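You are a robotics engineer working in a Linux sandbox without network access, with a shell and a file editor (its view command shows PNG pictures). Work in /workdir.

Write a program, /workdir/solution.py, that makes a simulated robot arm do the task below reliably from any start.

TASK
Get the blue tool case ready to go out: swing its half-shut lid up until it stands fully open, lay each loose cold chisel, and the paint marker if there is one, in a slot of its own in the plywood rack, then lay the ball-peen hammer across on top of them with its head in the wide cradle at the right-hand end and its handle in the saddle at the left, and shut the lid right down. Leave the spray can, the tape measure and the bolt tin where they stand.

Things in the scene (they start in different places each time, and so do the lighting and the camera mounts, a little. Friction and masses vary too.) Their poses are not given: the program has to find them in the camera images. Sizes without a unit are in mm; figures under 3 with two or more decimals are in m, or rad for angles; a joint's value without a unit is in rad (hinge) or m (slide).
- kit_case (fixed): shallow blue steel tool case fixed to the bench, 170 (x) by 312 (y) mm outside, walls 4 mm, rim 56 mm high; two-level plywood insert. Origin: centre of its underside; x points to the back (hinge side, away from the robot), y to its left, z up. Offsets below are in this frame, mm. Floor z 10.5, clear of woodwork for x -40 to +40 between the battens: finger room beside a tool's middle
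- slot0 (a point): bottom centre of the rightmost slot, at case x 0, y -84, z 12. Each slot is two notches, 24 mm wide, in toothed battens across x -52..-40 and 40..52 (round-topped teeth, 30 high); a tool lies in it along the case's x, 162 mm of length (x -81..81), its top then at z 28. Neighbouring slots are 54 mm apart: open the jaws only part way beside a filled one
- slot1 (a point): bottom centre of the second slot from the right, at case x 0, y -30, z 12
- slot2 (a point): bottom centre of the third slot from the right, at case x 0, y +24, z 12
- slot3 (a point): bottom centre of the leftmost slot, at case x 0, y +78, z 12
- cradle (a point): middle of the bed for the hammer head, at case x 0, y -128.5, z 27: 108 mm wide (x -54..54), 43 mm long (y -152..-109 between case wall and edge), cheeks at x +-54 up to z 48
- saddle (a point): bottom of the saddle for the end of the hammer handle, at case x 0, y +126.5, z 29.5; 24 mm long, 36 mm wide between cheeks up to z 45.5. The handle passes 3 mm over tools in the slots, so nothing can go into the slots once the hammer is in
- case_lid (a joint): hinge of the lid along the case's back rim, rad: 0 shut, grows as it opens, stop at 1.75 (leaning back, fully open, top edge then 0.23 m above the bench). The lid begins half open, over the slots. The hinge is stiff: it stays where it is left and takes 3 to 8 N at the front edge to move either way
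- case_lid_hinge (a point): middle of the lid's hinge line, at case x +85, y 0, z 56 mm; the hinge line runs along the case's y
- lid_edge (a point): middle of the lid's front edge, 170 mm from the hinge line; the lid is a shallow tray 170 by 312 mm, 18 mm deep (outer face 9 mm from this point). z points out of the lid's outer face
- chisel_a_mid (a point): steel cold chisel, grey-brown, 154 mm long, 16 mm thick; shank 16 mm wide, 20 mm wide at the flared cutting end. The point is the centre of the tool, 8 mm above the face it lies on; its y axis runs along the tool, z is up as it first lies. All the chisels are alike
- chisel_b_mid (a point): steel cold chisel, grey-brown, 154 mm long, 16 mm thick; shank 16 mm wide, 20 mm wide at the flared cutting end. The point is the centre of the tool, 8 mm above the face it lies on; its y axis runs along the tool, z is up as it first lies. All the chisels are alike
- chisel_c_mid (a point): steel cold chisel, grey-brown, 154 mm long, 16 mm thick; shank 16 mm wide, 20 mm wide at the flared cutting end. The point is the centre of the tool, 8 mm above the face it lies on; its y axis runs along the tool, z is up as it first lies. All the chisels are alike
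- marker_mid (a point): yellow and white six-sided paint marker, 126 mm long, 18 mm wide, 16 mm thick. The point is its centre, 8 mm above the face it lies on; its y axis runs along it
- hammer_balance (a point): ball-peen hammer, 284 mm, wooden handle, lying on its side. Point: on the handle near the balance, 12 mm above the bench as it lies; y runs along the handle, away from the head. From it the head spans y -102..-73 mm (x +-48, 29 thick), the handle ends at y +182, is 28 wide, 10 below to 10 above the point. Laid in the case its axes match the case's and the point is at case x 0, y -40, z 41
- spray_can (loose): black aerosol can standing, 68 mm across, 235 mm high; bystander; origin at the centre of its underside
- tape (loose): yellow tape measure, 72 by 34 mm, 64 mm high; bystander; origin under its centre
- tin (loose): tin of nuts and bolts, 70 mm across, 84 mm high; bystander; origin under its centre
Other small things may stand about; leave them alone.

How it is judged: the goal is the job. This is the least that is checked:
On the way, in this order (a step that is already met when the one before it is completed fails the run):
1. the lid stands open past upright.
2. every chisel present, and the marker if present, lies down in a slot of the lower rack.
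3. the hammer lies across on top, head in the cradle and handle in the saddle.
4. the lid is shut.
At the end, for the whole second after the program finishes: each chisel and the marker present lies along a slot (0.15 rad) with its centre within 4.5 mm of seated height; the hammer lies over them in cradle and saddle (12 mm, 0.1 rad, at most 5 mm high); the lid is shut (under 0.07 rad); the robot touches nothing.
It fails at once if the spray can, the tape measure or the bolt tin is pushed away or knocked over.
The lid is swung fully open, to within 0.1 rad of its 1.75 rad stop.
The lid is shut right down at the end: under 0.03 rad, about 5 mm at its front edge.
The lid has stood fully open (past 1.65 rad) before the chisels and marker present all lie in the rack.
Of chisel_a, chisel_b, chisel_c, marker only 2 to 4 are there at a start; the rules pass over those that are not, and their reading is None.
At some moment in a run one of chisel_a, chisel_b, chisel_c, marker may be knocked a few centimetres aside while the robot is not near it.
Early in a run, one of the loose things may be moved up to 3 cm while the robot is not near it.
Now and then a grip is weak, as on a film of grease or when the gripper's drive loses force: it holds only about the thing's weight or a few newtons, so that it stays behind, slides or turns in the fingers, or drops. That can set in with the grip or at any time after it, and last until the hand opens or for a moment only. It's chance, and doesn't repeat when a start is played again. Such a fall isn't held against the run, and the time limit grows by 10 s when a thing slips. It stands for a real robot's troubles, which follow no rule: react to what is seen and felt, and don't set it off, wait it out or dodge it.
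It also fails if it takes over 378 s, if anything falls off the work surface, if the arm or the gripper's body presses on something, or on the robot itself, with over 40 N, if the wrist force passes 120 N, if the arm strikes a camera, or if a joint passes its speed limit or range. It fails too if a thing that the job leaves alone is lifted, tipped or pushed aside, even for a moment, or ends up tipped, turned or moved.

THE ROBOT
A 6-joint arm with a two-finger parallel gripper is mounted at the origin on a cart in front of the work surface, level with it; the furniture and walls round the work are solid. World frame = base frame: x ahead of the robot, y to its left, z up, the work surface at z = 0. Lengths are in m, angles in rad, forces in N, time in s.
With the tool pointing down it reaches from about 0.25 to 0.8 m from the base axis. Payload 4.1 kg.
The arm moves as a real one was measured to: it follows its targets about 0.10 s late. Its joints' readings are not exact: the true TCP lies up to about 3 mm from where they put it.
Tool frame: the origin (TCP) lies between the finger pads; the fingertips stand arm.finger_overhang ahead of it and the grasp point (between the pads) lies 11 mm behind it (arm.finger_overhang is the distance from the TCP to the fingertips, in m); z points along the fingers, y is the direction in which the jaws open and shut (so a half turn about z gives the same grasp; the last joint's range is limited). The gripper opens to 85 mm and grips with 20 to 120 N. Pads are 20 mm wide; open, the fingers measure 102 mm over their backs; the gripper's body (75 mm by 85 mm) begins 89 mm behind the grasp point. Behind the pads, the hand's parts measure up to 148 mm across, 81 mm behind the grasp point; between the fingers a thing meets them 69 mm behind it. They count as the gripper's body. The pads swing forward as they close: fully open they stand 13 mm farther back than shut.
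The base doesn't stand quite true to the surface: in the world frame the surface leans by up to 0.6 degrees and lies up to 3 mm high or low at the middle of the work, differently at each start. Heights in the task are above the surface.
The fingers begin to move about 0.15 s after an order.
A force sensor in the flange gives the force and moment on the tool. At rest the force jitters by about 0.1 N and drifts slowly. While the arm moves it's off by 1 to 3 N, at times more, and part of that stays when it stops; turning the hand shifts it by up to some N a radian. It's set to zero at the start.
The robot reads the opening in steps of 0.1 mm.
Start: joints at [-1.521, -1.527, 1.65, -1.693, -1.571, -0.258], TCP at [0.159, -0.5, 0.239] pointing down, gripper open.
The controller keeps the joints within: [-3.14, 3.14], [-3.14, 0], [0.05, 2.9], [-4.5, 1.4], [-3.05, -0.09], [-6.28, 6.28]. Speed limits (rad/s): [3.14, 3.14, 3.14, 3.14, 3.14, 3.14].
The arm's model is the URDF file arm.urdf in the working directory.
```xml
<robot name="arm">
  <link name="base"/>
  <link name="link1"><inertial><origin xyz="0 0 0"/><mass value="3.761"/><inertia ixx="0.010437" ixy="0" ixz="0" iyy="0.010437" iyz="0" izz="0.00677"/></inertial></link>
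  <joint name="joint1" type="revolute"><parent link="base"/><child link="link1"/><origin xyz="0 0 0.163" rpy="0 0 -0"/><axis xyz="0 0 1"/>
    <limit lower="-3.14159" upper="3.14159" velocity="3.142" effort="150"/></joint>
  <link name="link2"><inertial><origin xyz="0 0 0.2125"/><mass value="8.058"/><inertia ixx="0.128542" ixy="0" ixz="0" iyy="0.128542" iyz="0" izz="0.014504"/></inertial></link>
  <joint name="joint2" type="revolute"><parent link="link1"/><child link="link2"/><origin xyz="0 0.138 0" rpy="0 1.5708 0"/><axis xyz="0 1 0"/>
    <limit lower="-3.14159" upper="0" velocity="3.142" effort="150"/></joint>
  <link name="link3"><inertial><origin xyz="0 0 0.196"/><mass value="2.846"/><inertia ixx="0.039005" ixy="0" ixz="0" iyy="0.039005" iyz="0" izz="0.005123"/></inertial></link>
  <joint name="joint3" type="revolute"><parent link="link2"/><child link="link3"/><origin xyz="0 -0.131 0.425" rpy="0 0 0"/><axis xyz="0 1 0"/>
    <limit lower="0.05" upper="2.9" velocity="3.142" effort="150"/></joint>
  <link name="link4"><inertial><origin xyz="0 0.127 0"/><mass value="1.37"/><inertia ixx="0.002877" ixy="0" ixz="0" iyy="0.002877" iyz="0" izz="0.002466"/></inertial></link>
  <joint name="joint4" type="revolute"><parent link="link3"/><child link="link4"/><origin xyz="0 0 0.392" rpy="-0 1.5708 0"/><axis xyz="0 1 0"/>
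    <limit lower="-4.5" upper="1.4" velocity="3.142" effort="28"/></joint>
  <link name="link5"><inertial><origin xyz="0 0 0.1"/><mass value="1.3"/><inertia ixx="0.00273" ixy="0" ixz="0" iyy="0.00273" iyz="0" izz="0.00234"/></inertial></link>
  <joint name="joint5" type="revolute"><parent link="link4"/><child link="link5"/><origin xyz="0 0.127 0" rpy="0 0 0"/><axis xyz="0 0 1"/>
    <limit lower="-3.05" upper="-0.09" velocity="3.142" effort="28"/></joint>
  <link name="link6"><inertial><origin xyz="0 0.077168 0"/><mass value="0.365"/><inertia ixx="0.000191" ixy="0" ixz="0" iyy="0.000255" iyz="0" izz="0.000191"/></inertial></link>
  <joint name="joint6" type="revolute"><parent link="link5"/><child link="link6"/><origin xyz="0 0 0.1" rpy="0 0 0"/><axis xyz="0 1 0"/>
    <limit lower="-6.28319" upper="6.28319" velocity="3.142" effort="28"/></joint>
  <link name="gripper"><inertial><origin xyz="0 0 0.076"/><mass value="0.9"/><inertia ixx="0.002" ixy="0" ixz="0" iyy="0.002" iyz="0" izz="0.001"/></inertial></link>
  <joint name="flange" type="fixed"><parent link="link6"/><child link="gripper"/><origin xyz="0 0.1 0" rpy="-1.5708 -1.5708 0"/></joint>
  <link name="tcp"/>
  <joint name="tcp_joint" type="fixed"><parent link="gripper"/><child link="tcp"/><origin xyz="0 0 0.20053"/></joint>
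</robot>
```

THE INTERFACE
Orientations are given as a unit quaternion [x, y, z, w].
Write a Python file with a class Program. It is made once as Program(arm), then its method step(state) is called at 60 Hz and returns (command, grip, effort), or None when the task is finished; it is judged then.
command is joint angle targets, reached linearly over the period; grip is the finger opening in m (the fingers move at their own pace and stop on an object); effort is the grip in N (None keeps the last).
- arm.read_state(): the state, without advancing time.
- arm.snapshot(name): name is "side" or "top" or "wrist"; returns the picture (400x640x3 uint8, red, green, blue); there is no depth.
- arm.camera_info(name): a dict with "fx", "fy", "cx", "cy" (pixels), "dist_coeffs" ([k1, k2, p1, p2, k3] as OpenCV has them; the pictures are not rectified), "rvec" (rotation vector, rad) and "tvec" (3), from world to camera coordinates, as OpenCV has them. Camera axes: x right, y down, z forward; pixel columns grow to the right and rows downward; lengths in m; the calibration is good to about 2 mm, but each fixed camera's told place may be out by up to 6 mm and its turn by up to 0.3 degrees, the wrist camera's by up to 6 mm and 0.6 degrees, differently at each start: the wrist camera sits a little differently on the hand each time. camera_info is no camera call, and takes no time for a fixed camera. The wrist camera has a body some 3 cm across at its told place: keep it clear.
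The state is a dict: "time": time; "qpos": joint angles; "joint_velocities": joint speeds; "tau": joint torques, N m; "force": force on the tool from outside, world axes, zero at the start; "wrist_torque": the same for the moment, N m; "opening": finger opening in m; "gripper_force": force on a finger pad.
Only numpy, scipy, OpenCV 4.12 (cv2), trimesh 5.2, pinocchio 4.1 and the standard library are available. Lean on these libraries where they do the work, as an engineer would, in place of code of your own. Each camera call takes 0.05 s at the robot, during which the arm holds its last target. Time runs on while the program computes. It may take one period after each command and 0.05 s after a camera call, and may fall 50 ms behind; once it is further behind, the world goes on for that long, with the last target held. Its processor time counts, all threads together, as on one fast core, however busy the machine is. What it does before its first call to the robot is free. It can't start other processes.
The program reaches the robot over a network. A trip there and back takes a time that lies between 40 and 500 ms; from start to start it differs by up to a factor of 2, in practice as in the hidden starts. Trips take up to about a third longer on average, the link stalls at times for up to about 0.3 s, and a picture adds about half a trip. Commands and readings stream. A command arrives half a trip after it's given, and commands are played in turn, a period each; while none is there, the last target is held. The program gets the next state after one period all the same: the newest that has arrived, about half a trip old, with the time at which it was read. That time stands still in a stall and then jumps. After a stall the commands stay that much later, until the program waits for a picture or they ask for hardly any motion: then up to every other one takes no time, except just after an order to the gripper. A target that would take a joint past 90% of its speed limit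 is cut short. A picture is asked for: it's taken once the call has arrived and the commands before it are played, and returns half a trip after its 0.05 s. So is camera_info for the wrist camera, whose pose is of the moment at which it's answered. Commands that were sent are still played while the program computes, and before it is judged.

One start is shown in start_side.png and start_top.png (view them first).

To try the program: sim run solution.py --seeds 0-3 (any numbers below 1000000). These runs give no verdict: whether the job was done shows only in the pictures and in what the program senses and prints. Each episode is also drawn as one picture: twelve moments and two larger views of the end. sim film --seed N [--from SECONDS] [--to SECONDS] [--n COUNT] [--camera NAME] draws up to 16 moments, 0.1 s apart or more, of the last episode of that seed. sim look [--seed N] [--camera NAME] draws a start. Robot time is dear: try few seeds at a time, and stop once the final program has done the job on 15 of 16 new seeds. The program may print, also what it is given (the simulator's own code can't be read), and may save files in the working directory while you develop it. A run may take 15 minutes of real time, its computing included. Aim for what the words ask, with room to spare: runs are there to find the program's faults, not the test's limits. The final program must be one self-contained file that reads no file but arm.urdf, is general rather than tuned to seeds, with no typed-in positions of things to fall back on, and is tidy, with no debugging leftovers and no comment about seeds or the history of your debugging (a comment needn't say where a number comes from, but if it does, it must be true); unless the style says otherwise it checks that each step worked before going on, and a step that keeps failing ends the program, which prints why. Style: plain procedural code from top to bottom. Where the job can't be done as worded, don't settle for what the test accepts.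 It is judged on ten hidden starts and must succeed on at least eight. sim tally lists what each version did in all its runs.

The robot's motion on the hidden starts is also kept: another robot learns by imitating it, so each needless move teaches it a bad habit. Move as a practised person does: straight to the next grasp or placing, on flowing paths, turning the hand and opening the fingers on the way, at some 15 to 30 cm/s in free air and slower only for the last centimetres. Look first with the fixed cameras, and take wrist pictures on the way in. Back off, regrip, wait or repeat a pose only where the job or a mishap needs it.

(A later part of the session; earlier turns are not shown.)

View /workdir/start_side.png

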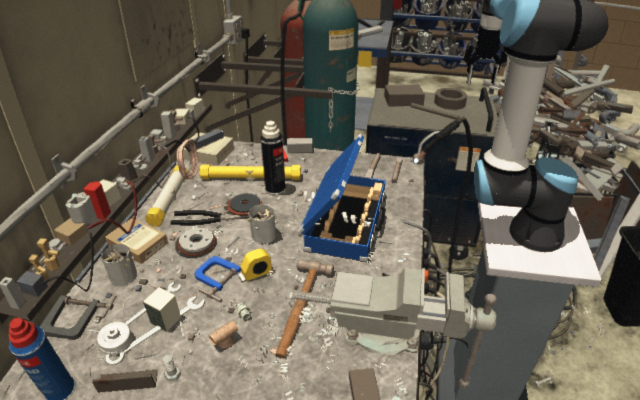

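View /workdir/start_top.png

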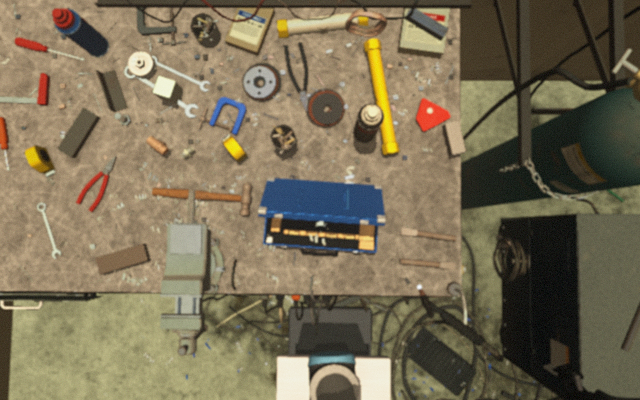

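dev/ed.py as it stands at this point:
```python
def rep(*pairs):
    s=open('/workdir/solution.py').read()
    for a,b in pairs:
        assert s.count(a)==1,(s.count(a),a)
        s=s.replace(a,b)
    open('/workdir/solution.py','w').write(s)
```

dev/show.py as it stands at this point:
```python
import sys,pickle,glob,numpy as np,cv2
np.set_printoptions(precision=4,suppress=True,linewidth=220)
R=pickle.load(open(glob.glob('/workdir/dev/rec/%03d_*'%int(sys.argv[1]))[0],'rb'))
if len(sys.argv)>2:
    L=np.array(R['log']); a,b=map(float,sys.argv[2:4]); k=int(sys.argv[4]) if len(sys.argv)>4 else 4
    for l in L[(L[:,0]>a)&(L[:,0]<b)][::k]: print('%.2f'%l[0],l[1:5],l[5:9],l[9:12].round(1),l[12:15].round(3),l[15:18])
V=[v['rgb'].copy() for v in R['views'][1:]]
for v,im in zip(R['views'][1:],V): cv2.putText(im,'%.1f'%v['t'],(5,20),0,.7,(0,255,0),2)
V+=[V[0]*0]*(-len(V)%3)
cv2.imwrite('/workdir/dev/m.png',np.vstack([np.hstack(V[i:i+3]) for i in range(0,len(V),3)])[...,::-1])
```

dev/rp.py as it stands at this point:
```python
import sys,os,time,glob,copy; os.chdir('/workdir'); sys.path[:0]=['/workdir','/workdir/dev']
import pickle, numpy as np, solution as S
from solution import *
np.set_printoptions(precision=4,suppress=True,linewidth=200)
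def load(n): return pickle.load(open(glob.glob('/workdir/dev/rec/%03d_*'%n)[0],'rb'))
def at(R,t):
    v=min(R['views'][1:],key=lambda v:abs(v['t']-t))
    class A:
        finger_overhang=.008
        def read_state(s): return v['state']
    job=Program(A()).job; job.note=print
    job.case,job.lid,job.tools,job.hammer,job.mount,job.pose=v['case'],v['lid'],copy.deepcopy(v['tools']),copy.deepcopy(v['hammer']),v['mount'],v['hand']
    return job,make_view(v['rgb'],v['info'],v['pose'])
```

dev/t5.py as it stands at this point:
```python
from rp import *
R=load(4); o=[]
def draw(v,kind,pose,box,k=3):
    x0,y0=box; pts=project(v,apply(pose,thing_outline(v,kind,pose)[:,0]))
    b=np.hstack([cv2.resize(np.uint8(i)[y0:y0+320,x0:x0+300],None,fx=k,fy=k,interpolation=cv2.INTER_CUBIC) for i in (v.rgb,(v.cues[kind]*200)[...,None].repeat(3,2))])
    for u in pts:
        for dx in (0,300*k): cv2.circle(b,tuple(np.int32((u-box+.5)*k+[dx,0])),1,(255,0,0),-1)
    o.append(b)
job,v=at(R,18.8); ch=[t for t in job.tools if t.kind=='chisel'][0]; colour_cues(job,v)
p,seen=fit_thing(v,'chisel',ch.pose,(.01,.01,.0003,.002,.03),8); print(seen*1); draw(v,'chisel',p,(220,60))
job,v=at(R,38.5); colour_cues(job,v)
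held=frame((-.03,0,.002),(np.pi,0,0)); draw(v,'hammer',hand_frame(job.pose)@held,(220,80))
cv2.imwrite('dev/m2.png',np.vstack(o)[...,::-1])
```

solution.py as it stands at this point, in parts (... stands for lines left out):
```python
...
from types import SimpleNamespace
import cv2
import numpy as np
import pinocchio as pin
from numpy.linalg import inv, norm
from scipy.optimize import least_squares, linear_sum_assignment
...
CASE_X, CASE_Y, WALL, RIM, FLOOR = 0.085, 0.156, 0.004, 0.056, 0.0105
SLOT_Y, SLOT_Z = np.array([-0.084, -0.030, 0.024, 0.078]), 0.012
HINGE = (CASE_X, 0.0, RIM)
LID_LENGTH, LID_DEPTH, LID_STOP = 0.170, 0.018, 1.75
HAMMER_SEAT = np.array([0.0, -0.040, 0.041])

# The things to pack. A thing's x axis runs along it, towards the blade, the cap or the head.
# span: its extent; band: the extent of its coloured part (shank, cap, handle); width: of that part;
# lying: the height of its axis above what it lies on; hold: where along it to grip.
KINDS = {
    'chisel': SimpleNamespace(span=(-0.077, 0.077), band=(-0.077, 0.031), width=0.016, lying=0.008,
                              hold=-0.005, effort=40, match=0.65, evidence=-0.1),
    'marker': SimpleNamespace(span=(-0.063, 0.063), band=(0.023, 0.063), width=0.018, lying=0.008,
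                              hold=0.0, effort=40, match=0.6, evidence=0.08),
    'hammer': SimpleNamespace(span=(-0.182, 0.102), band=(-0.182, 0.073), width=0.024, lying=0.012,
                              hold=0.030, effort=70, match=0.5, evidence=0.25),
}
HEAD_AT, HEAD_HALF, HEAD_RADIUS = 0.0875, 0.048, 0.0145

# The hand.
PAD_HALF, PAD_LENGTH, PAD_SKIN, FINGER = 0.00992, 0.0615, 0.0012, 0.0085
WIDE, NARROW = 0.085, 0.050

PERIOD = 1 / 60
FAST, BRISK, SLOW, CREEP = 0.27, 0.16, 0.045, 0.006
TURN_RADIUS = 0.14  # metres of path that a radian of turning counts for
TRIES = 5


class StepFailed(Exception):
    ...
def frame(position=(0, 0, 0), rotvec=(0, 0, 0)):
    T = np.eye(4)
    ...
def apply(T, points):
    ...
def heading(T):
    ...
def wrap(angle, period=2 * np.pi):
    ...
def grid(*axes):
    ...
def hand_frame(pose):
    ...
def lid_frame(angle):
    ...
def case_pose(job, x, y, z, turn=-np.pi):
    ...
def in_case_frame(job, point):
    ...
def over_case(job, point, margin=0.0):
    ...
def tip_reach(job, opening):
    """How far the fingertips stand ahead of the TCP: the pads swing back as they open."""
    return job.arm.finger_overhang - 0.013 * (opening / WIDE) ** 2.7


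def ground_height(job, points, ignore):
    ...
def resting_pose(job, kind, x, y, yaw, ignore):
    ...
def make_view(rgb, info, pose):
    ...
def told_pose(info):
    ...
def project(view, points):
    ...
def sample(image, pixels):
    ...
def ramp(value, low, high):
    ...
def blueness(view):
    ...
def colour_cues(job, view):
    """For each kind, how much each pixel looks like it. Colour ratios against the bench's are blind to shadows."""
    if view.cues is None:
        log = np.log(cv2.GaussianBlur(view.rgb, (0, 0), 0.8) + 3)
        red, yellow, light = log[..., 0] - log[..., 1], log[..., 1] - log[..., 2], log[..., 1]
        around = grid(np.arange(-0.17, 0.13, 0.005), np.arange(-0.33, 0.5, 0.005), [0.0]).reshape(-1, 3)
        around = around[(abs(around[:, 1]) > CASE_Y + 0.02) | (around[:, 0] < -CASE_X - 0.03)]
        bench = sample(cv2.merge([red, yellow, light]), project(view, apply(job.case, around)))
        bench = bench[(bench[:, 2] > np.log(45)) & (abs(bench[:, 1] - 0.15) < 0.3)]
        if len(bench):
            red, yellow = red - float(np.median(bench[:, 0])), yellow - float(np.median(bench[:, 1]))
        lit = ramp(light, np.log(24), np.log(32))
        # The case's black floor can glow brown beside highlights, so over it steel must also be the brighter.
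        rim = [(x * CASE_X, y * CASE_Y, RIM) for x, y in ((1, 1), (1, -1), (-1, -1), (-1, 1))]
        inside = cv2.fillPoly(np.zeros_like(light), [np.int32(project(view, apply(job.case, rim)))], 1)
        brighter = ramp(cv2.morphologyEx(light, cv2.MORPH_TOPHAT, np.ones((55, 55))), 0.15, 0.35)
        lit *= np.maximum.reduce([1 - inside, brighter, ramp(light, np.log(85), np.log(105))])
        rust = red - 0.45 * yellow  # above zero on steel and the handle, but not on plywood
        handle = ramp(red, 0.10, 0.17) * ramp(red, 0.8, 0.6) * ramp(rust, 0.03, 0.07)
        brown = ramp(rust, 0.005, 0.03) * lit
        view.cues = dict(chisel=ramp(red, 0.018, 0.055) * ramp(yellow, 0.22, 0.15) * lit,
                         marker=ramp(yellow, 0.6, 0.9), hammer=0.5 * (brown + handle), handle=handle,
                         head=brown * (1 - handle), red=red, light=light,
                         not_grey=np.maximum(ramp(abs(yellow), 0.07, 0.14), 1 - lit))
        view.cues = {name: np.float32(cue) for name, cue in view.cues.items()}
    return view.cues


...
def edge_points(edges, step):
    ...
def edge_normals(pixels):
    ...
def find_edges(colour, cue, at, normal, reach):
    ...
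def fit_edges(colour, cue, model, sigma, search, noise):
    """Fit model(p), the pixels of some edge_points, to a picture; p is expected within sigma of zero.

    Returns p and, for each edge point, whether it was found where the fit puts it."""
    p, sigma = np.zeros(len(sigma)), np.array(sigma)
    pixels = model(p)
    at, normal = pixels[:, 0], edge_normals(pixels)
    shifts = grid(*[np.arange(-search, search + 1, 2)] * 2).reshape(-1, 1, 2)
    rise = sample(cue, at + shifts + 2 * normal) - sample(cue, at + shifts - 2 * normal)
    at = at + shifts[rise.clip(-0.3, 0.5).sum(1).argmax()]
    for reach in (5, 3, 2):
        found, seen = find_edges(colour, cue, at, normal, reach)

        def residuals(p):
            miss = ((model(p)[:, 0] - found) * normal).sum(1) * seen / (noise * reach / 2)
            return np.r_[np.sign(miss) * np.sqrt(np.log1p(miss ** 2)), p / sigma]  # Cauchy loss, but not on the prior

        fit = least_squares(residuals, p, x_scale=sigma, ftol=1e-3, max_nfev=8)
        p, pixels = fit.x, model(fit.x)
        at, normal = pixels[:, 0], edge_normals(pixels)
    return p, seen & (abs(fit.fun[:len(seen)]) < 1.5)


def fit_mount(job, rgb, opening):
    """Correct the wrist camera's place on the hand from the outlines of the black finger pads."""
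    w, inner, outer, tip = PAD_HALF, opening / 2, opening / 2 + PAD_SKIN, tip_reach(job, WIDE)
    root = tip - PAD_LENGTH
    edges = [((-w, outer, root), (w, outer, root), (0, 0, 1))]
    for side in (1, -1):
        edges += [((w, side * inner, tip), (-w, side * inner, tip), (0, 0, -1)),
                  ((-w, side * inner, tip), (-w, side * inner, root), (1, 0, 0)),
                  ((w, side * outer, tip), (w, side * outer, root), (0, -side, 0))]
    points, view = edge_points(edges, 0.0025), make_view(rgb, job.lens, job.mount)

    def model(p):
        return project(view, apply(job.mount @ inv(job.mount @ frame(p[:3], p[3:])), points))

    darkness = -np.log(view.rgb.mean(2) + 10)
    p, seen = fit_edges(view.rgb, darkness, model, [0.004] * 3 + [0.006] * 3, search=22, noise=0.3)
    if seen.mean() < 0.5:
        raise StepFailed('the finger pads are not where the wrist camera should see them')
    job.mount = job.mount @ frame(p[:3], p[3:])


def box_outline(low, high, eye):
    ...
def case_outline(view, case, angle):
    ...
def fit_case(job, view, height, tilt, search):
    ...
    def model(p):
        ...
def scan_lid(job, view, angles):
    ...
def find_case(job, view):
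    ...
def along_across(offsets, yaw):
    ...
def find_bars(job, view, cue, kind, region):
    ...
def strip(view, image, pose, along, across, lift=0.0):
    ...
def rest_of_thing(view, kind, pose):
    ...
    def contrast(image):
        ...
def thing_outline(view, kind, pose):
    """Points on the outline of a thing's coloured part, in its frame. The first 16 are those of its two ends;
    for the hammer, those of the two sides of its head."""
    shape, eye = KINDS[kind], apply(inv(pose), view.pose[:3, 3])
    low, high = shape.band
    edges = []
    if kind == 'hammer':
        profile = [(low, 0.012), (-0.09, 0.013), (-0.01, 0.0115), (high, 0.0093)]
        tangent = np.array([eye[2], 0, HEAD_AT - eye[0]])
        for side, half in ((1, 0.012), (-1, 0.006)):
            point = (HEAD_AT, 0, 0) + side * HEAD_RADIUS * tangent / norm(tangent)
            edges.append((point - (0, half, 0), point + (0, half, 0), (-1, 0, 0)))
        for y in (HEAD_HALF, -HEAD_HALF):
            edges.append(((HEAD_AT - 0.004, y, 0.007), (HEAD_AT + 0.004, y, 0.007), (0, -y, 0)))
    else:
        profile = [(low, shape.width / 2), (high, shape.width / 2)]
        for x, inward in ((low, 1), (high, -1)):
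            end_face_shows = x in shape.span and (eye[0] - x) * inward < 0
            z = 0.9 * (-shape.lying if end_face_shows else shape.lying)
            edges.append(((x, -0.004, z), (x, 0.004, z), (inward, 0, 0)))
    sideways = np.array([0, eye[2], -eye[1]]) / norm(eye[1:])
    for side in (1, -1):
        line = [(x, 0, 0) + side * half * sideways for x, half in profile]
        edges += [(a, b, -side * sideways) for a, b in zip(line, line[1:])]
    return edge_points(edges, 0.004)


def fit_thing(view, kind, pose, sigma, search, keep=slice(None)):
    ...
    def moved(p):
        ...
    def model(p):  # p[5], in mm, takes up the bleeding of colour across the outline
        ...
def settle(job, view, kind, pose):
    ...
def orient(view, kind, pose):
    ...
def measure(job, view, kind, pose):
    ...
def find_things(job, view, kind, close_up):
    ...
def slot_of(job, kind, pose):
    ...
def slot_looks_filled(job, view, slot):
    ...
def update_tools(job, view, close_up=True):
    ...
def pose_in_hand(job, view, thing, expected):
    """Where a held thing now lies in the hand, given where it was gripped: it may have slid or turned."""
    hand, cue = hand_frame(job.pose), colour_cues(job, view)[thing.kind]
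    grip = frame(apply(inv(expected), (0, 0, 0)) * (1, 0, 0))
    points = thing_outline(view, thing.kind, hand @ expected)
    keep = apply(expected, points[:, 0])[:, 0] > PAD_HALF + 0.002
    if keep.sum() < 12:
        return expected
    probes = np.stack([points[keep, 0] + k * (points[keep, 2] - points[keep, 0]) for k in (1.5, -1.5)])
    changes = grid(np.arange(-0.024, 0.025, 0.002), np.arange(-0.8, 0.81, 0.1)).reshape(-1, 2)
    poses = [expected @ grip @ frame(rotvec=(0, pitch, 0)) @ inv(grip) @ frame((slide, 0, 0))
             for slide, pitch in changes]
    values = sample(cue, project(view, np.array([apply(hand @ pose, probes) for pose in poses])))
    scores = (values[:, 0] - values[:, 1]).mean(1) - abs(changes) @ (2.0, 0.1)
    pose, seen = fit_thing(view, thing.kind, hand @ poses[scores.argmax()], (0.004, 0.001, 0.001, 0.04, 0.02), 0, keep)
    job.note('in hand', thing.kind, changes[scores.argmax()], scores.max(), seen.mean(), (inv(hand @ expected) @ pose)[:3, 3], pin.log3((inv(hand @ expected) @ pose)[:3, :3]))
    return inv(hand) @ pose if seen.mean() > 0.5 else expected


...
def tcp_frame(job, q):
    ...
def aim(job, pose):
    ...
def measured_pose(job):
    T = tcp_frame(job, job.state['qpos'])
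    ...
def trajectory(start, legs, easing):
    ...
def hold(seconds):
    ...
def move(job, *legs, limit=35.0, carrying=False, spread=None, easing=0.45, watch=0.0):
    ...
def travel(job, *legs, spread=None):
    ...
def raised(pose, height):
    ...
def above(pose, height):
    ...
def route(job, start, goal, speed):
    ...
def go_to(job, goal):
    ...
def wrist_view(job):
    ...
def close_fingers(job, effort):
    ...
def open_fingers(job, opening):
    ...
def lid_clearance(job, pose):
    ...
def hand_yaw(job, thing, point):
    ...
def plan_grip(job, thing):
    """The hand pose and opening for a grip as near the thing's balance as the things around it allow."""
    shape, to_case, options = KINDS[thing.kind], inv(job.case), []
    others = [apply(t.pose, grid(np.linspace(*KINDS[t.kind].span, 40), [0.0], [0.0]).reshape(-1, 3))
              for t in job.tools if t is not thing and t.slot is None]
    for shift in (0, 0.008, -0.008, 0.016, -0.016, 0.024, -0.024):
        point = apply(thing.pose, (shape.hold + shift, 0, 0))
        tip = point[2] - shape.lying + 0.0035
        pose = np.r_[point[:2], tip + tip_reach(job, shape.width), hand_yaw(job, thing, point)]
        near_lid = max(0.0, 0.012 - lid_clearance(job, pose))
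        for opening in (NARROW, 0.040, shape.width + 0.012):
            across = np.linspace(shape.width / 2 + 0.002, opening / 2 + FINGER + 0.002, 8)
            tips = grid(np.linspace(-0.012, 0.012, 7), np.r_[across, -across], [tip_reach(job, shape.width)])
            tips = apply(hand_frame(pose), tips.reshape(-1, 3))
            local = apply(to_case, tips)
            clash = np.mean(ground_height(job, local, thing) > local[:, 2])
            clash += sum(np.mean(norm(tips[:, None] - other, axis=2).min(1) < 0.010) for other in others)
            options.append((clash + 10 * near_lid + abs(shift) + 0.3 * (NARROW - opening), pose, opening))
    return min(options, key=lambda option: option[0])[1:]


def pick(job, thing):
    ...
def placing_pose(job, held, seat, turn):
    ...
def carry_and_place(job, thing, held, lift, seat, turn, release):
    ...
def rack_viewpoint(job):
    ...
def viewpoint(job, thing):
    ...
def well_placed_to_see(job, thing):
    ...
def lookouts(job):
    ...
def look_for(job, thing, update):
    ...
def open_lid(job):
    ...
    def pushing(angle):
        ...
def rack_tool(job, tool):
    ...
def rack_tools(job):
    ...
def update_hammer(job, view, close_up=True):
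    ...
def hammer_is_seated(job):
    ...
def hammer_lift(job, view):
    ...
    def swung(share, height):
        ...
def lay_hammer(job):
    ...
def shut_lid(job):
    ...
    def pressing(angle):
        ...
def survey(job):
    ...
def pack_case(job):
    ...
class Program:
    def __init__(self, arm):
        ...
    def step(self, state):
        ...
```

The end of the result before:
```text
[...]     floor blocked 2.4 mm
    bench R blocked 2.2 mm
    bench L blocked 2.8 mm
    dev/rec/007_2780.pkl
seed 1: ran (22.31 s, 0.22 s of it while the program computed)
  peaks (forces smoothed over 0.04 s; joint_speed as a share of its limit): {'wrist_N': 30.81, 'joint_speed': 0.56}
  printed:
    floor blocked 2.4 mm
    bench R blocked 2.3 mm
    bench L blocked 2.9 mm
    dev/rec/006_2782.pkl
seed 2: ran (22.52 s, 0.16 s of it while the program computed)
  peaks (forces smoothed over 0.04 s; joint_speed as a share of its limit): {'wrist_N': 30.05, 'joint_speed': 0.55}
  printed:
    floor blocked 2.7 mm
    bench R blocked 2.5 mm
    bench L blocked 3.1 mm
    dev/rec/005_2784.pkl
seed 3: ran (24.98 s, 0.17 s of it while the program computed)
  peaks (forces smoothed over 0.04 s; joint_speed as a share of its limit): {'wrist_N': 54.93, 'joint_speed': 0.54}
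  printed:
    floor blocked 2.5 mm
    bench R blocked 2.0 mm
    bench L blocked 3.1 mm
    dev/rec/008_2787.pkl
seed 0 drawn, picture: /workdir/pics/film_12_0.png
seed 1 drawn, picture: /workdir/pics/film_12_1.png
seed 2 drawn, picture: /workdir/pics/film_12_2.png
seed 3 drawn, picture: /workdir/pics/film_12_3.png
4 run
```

```bash
cd /workdir/dev; python3 - <<'E'
from ed import rep
rep(("""    \"\"\"How far the fingertips stand ahead of the TCP: the pads swing back as they open.\"\"\"
    return job.arm.finger_overhang - 0.013 * (opening / WIDE) ** 2.7""","""    \"\"\"How far ahead of the TCP the fingertips meet a surface: the pads swing back as they open.\"\"\"
    return job.arm.finger_overhang + TOUCH_OFFSET - PAD_SWING * (opening / WIDE) ** 2.7"""),
("WIDE, NARROW = 0.085, 0.050\n","WIDE, NARROW, PAD_SWING = 0.085, 0.050, 0.013\nTOUCH_OFFSET = 0.0025  # measured: the fingertips touch a surface this much sooner than the wrist camera says\n"),
("opening / 2 + PAD_SKIN, tip_reach(job, WIDE)","opening / 2 + PAD_SKIN, job.arm.finger_overhang - PAD_SWING"),
("shape.lying + 0.0035","shape.lying + 0.0025"),
("band=(-0.077, 0.031)","band=(-0.077, 0.032)"),
("hold=0.030","hold=0.015"),
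("abs(fit.fun[:len(seen)]) < 1.5)","abs(fit.fun[:len(seen)]) < 1.8)"),
("""        for y in (HEAD_HALF, -HEAD_HALF):
            edges.append(((HEAD_AT - 0.004, y, 0.007), (HEAD_AT + 0.004, y, 0.007), (0, -y, 0)))""","""        for y, z in ((HEAD_HALF, 0.004), (-HEAD_HALF, 0.013)):  # the ball and the upper rim of the face
            edges.append(((HEAD_AT - 0.004, y, z), (HEAD_AT + 0.004, y, z), (0, -y, 0)))"""),
("        brown = ramp(","        handle = cv2.morphologyEx(handle, cv2.MORPH_CLOSE, np.ones((13, 13)))  # highlights wash its colour out\n        brown = ramp("),
("(0.004, 0.001, 0.001, 0.04, 0.02)","(0.004, 0.001, 0.001, 0.04, 0.001)"))
E
python3 show.py 8 4 10 6 | cut -c1-130; cat > t5.py <<'E'
from rp import *
for n in (2,3,4):
    R=load(n)
    for vv in R['views'][3:]:
        job,v=at(R,vv['t'])
        if not over_case(job,job.pose,.12): continue
        c0=job.case.copy()
        try: fit_case(job,v,.001,.001,6)
        except StepFailed: print(vv['t'],'fail'); continue
        D=inv(c0)@job.case; print(n,'%.1f'%vv['t'],in_case_frame(job,job.pose).round(2),'%.2f'%job.pose[3],(D[:3,3]*1000).round(1),(pin.log3(D[:3,:3])*1000).round(1),round(job.lid,3))
job,v=at(R,41.8); update_hammer(job,v); hammer_is_seated(job)
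job,v=at(R,38.5); pose_in_hand(job,v,job.hammer,frame((-.03,0,.002),(np.pi,0,0)))
job,v=at(R,18.8); update_tools(job,v)
E
python3 t5.py
```

```text
4.17 [ 0.4485 -0.0014  0.2    -3.0486] [ 0.4485 -0.0014  0.2    -3.0485] [-0.4 -2.  -0.2] [-0.025 -0.009  0.017] [0.05  0.085 0.  
4.28 [ 0.4487 -0.0013  0.1998 -3.0485] [ 0.4485 -0.0014  0.2    -3.0485] [-0.6 -1.7 -0.3] [-0.022 -0.015  0.021] [0.05  0.085 0.  
4.37 [ 0.4509 -0.0009  0.197  -3.048 ] [ 0.4485 -0.0014  0.2    -3.0486] [-0.4 -2.  -0.4] [-0.024 -0.008  0.016] [0.05  0.085 0.  
4.47 [ 0.4573  0.0004  0.1889 -3.0467] [ 0.4486 -0.0014  0.2    -3.0485] [-0.3 -1.8 -0.2] [-0.015  0.011  0.017] [0.05  0.085 0.  
4.55 [ 0.4666  0.0023  0.1772 -3.0447] [ 0.4488 -0.0013  0.1998 -3.0485] [-0.5 -2.  -0.3] [-0.034  0.013  0.018] [0.05   0.0779 0.
4.67 [ 0.4763  0.0042  0.1657 -3.0428] [ 0.4513 -0.0009  0.1968 -3.048 ] [-0.8 -2.   0.1] [-0.045  0.053  0.013] [0.05   0.0604 0.
4.76 [ 0.4857  0.0057  0.1587 -3.0416] [ 0.4567  0.0002  0.1902 -3.0469] [-1.2 -1.6 -0.4] [-0.028  0.061  0.017] [0.05   0.0502 0.
4.87 [ 0.4943  0.0068  0.1584 -3.0412] [ 0.4661  0.0021  0.1782 -3.0449] [-0.6 -1.3 -0.6] [-0.024  0.003  0.023] [0.05   0.0501 0.
4.97 [ 0.5029  0.0077  0.1636 -3.0412] [ 0.4763  0.0041  0.1662 -3.0429] [-1.  -1.6 -1. ] [-0.015 -0.001  0.011] [0.05   0.0501 0.
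5.07 [ 0.5135  0.0087  0.1719 -3.0412] [ 0.4847  0.0056  0.1598 -3.0418] [ 0.8 -2.6 -0.8] [-0.012 -0.025  0.021] [0.05   0.0501 0.
5.16 [ 0.5263  0.01    0.1808 -3.0412] [ 0.4926  0.0066  0.1587 -3.0413] [-0.3 -2.4 -1.7] [-0.023 -0.015  0.011] [0.05   0.0501 0.
5.28 [ 0.5378  0.0112  0.1874 -3.0412] [ 0.5014  0.0074  0.1644 -3.0411] [-39.   -3.4  33.9] [-0.243 10.749  0.232] [ 0.05    0.05
5.34 [ 0.5309  0.0105  0.1831 -3.0411] [ 0.5084  0.008   0.1703 -3.041 ] [-39.7  -3.2  39.5] [-0.112 10.816  0.229] [ 0.05    0.05
5.47 [ 0.5083  0.0081  0.1687 -3.0411] [ 0.526   0.0098  0.1819 -3.0411] [-14.   -3.8  12.6] [-0.397  3.64   0.138] [0.05   0.0501
5.58 [ 0.5014  0.0074  0.1644 -3.0411] [ 0.536   0.0107  0.1872 -3.0411] [-7.1 -3.2  9.1] [-0.308  2.111  0.107] [0.05   0.0501 4.
5.68 [ 0.5013  0.0074  0.1644 -3.0411] [ 0.5299  0.0101  0.1825 -3.041 ] [ 1.5 -1.9  1.1] [-0.011 -0.269  0.016] [0.05   0.0501 0.
5.76 [ 0.5002  0.0054  0.1669 -3.0411] [ 0.5155  0.0088  0.1731 -3.0409] [-0.4 -2.  -0.2] [-0.055  0.09   0.019] [0.05   0.0501 0.
5.88 [ 0.4957 -0.0026  0.1766 -3.0411] [ 0.5026  0.0077  0.1652 -3.0411] [-1.1 -1.6 -1.5] [-0.031  0.103  0.017] [0.05   0.0501 0.
5.97 [ 0.489  -0.0146  0.1913 -3.0411] [ 0.5012  0.0071  0.165  -3.0411] [ 0.4 -1.5 -1.3] [ 0.02  -0.021  0.011] [0.05   0.0501 0.
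6.06 [ 0.4847 -0.0224  0.2009 -3.0412] [ 0.5002  0.0054  0.1668 -3.041 ] [-0.1 -1.2 -0.9] [ 0.07  -0.062  0.016] [0.05   0.0501 0.
6.17 [ 0.4836 -0.0243  0.2032 -3.0412] [ 0.4956 -0.0025  0.1763 -3.0407] [ 0.  -1.9 -1.4] [ 0.052 -0.062  0.017] [0.05   0.0501 0.
6.27 [ 0.4836 -0.0244  0.2033 -3.0412] [ 0.4902 -0.0126  0.1888 -3.0409] [-0.6 -1.4 -0.4] [-0.076  0.008  0.018] [0.05   0.0501 0.
6.36 [ 0.4836 -0.0244  0.2033 -3.0412] [ 0.4836 -0.0244  0.2033 -3.0412] [-0.4 -2.1 -0.2] [-0.12   0.039  0.017] [0.05   0.0501 0.
6.79 [ 0.4837 -0.0243  0.2032 -3.0412] [ 0.4836 -0.0244  0.2033 -3.0412] [-0.1 -1.4 -0.1] [-0.014 -0.009  0.022] [0.05   0.0501 0.
6.90 [ 0.4857 -0.0227  0.2025 -3.041 ] [ 0.4836 -0.0244  0.2033 -3.0412] [-0.1 -1.8 -0.4] [-0.025 -0.012  0.012] [0.05   0.0501 0.
6.96 [ 0.4926 -0.0171  0.1999 -3.0407] [ 0.4836 -0.0244  0.2033 -3.0412] [-0.2 -1.4  0.1] [-0.022 -0.01   0.012] [0.05   0.0501 0.
7.10 [ 0.5035 -0.0083  0.1958 -3.04  ] [ 0.4841 -0.024   0.2031 -3.0412] [-0.6 -2.  -0.1] [-0.064  0.048  0.017] [0.05   0.0501 0.
7.20 [ 0.5153  0.0008  0.1916 -3.0394] [ 0.4872 -0.0215  0.202  -3.0412] [-0.7 -2.6 -0.1] [-0.096  0.083  0.015] [0.05   0.0501 0.
7.31 [ 0.5262  0.0074  0.1888 -3.039 ] [ 0.4957 -0.0148  0.1989 -3.0408] [-1.2 -3.  -1.2] [-0.064  0.054  0.013] [0.05   0.0501 0.
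7.32 [ 0.5357  0.0103  0.1888 -3.0388] [ 0.4966 -0.0141  0.1986 -3.0407] [-0.8 -2.2 -0.4] [-0.028 -0.014  0.015] [0.05   0.0501 0.
7.48 [ 0.5448  0.0114  0.1914 -3.0388] [ 0.5118 -0.0021  0.193  -3.0397] [-0.  -1.9 -0.6] [ 0.01 -0.05  0.02] [0.05   0.0501 0.   
7.59 [ 0.5561  0.0126  0.1956 -3.0388] [ 0.5209  0.0043  0.1901 -3.039 ] [-0.8 -2.3 -0.5] [-0.019  0.034  0.021] [0.05   0.0501 0.
7.68 [ 0.5702  0.014   0.2001 -3.0388] [ 0.5295  0.0084  0.1888 -3.0388] [-1.  -1.6 -0.5] [ 0.025 -0.029  0.012] [0.05   0.0501 0.
7.78 [ 0.5856  0.0156  0.2036 -3.0388] [ 0.5384  0.0105  0.1896 -3.0387] [-10.3  -4.9   8.5] [-0.58   2.583  0.04 ] [0.05   0.0501
7.88 [ 0.6014  0.0172  0.2056 -3.0388] [ 0.5483  0.0115  0.1933 -3.0389] [-7.7 -4.3  7.3] [-0.523  1.973  0.03 ] [0.05   0.0501 3.
8.00 [ 0.6166  0.0188  0.2063 -3.0388] [ 0.5631  0.013   0.1984 -3.039 ] [-6.6 -4.2  5. ] [-0.579  1.494  0.023] [0.05   0.0501 2.
8.07 [ 0.6285  0.02    0.2059 -3.0388] [ 0.5741  0.0141  0.2014 -3.039 ] [-4.6 -4.7  4. ] [-0.674  1.216  0.022] [0.05   0.0501 2.
8.20 [ 0.6355  0.0207  0.2053 -3.0388] [ 0.5935  0.016   0.205  -3.0391] [-4.4 -5.4  1.9] [-0.835  0.905  0.017] [0.05   0.0501 1.
8.29 [ 0.6391  0.0211  0.2049 -3.0388] [ 0.6078  0.0175  0.2061 -3.0391] [-3.3 -4.8  1.5] [-0.855  0.742  0.029] [0.05   0.0501 1.
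8.40 [ 0.6406  0.0213  0.2047 -3.0388] [ 0.6225  0.0189  0.2061 -3.0391] [-2.5 -6.5  0.1] [-0.958  0.611  0.018] [0.05   0.0501 1.
8.48 [ 0.6408  0.0213  0.2047 -3.0388] [ 0.6306  0.0198  0.2055 -3.0391] [-2.3 -3.1 -0.7] [-0.445  0.592  0.018] [0.05   0.0501 1.
8.59 [ 0.6408  0.0213  0.2047 -3.0388] [ 0.6367  0.0205  0.2049 -3.0391] [-2.1 -4.7 -1.8] [-0.859  0.611  0.017] [0.05   0.0501 1.
8.70 [ 0.6395  0.0205  0.2047 -3.0388] [ 0.6395  0.0208  0.2045 -3.0391] [-2.6 -4.7 -1.5] [-0.825  0.609  0.017] [0.05   0.0501 1.
8.78 [ 0.6313  0.0156  0.2048 -3.0388] [ 0.6403  0.0209  0.2045 -3.0391] [-2.8 -4.1 -1.6] [-0.798  0.627  0.016] [0.05   0.0501 1.
8.89 [ 0.6134  0.0049  0.2049 -3.0388] [ 0.6404  0.0208  0.2044 -3.0391] [-1.8 -3.3 -1.6] [-0.513  0.434  0.015] [0.05   0.0501 0.
9.00 [ 0.5939 -0.0068  0.205  -3.0388] [ 0.6383  0.0198  0.2046 -3.0387] [ 1.5 -1.6 -0.7] [ 0.049 -0.144  0.016] [0.05   0.0501 0.
9.10 [ 0.5827 -0.0135  0.2051 -3.0388] [ 0.6288  0.0141  0.2046 -3.0384] [ 2.1 -1.  -0.5] [ 0.066 -0.177  0.015] [0.05   0.0501 0.
9.20 [ 0.58   -0.0151  0.2051 -3.0388] [ 0.6112  0.0035  0.2048 -3.0385] [ 0.  -2.  -0.4] [-0.024 -0.025  0.019] [0.05   0.0501 0.
9.28 [ 0.58   -0.0151  0.2051 -3.0388] [ 0.596  -0.0056  0.205  -3.0388] [-1.  -2.3 -0.3] [-0.106  0.122  0.015] [0.05   0.0501 0.
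9.39 [ 0.58   -0.0151  0.2051 -3.0388] [ 0.58   -0.0152  0.2051 -3.0389] [-1.3 -2.9 -0.9] [-0.11   0.122  0.025] [0.     0.0501 0.
9.78 [ 0.5799 -0.0151  0.2049 -3.0388] [ 0.58   -0.0151  0.2051 -3.0388] [ 0.1 -1.9 -0.2] [-0.023 -0.01   0.019] [0.     0.0501 0.
9.89 [ 0.5782 -0.014   0.2007 -3.0389] [ 0.58   -0.0151  0.2051 -3.0388] [ 0.  -2.  -0.1] [-0.019 -0.015  0.015] [0.     0.0501 0.
9.99 [ 0.5724 -0.0103  0.1868 -3.0392] [ 0.58   -0.0151  0.2051 -3.0388] [ 0.  -1.9 -0.5] [-0.026 -0.014  0.009] [0.     0.0501 0.
2 7.2 [ 0.04 -0.02  0.21] -3.25 [-0.7 -0.8 -0.7] [ 0.   1.6 -0.3] 1.045
2 13.8 [ 0.   -0.03  0.09] -3.25 [-0.7  1.1  1.3] [ 0.2 -0.3 -0.6] 1.746
18.025 fail
2 22.7 [0.01 0.02 0.09] -3.25 [-0.2  1.   0.6] [ 0.2  0.  -1.1] 1.781
27.8583 fail
32.625 fail
36.8 fail
2 41.9 [0.01 0.08 0.09] -3.25 [0.2 0.5 1.6] [ 0.1  1.3 -0.4] 1.746
2 45.4 [0.03 0.   0.17] -3.25 [-0.   0.   0.4] [0.3 0.8 0. ] 1.747
2 49.6 [-0.    0.26  0.27] -1.68 [1.9 1.9 0.4] [ 0.2  0.2 -1. ] 1.717
2 53.9 [-0.    0.    0.27] -3.25 [0.5 0.2 0.2] [ 0.6 -1.6 -0.9] 1.751
2 56.0 [ 0.   -0.24  0.27] -1.68 [-3.2  0.5  0.6] [0.1 0.5 1.3] 1.742
3 6.5 [ 0.04 -0.02  0.21] -3.12 [-0.7 -1.4 -0.7] [ 0.2  2.  -0.6] 1.171
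3 9.3 [ 0.04 -0.02  0.21] -3.12 [-0.3  0.1 -0.2] [-0.1 -0.  -0.5] 1.371
3 16.2 [ 0.   -0.03  0.09] -3.12 [-0.8  1.2  1.2] [ 0.2 -1.8 -1.9] 1.798
3 25.8 [0.   0.02 0.09] -3.12 [-0.1  0.9  0.6] [ 0.4  0.2 -0.5] 1.789
3 29.2 [ 0.04 -0.    0.17] -3.12 [-0.   0.2  0.3] [ 0.4 -0.  -0. ] 1.762
3 30.3 [ 0.03 -0.    0.17] -3.12 [ 0.1  0.1 -0.1] [0.1 0.1 0.2] 1.76
3 31.7 [-0.    0.    0.27] -3.12 [ 0.7  0.1 -0.1] [ 0.6 -2.3  0.4] 1.765
3 33.2 [ 0.03 -0.    0.17] -3.12 [ 0.3  0.1 -0.1] [0.1 0.  0.2] 1.76
35.5083 fail
3 37.8 [0.03 0.   0.17] -3.12 [ 0.2 -0.  -0.1] [ 0.3  0.1 -0.4] 1.761
3 40.3 [ 0.   -0.24  0.27] -1.55 [-5.   0.7  0.9] [0.1 0.8 3.4] 1.757
4 7.4 [ 0.04 -0.03  0.21] -3.13 [-1.2 -1.2 -0.8] [0.2 2.2 0.1] 0.81
4 14.2 [ 0.   -0.03  0.09] -3.13 [-0.3  1.3  1.5] [ 0.3 -1.6 -0.7] 1.747
4 20.5 [ 0.   -0.24  0.27] -1.55 [-3.6  1.2  0.3] [0.1 0.9 1.4] 1.73
4 27.3 [0.01 0.02 0.09] -3.13 [0.1 1.2 0.8] [ 0.2  0.  -1.7] 1.766
4 30.6 [ 0.03 -0.    0.17] -3.13 [0.3 0.4 0.4] [ 0.2  0.2 -0.2] 1.736
4 38.5 [ 0.   -0.07  0.09] -1.55 [-1.5 -0.   0.3] [-0.5  1.   2. ] 1.724
4 41.8 [ 0.   -0.02  0.2 ] -1.55 [-0.8  0.4  0.2] [-0.6  0.9  1.3] 1.728
hammer 0.98 [0.09, 0.68] True [-0.0004 -0.0494  0.036 ] -1.527
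hammer seat [-0.0004 -0.0094 -0.005 ] 0.026647337232150736 -0.11907316656848463
in hand hammer [-0.002 -0.   ] 0.530847617149353 1.0 [-0.0008 -0.001  -0.0001] [-0.     -0.0185 -0.0003]
chisel 0.92 [0.03, 0.37] True [ 0.1224 -0.3039  0.0082] -1.582
marker 0.7 [-0.92, -0.18] True [ 0.1974 -0.2244  0.008 ] 0.926
```

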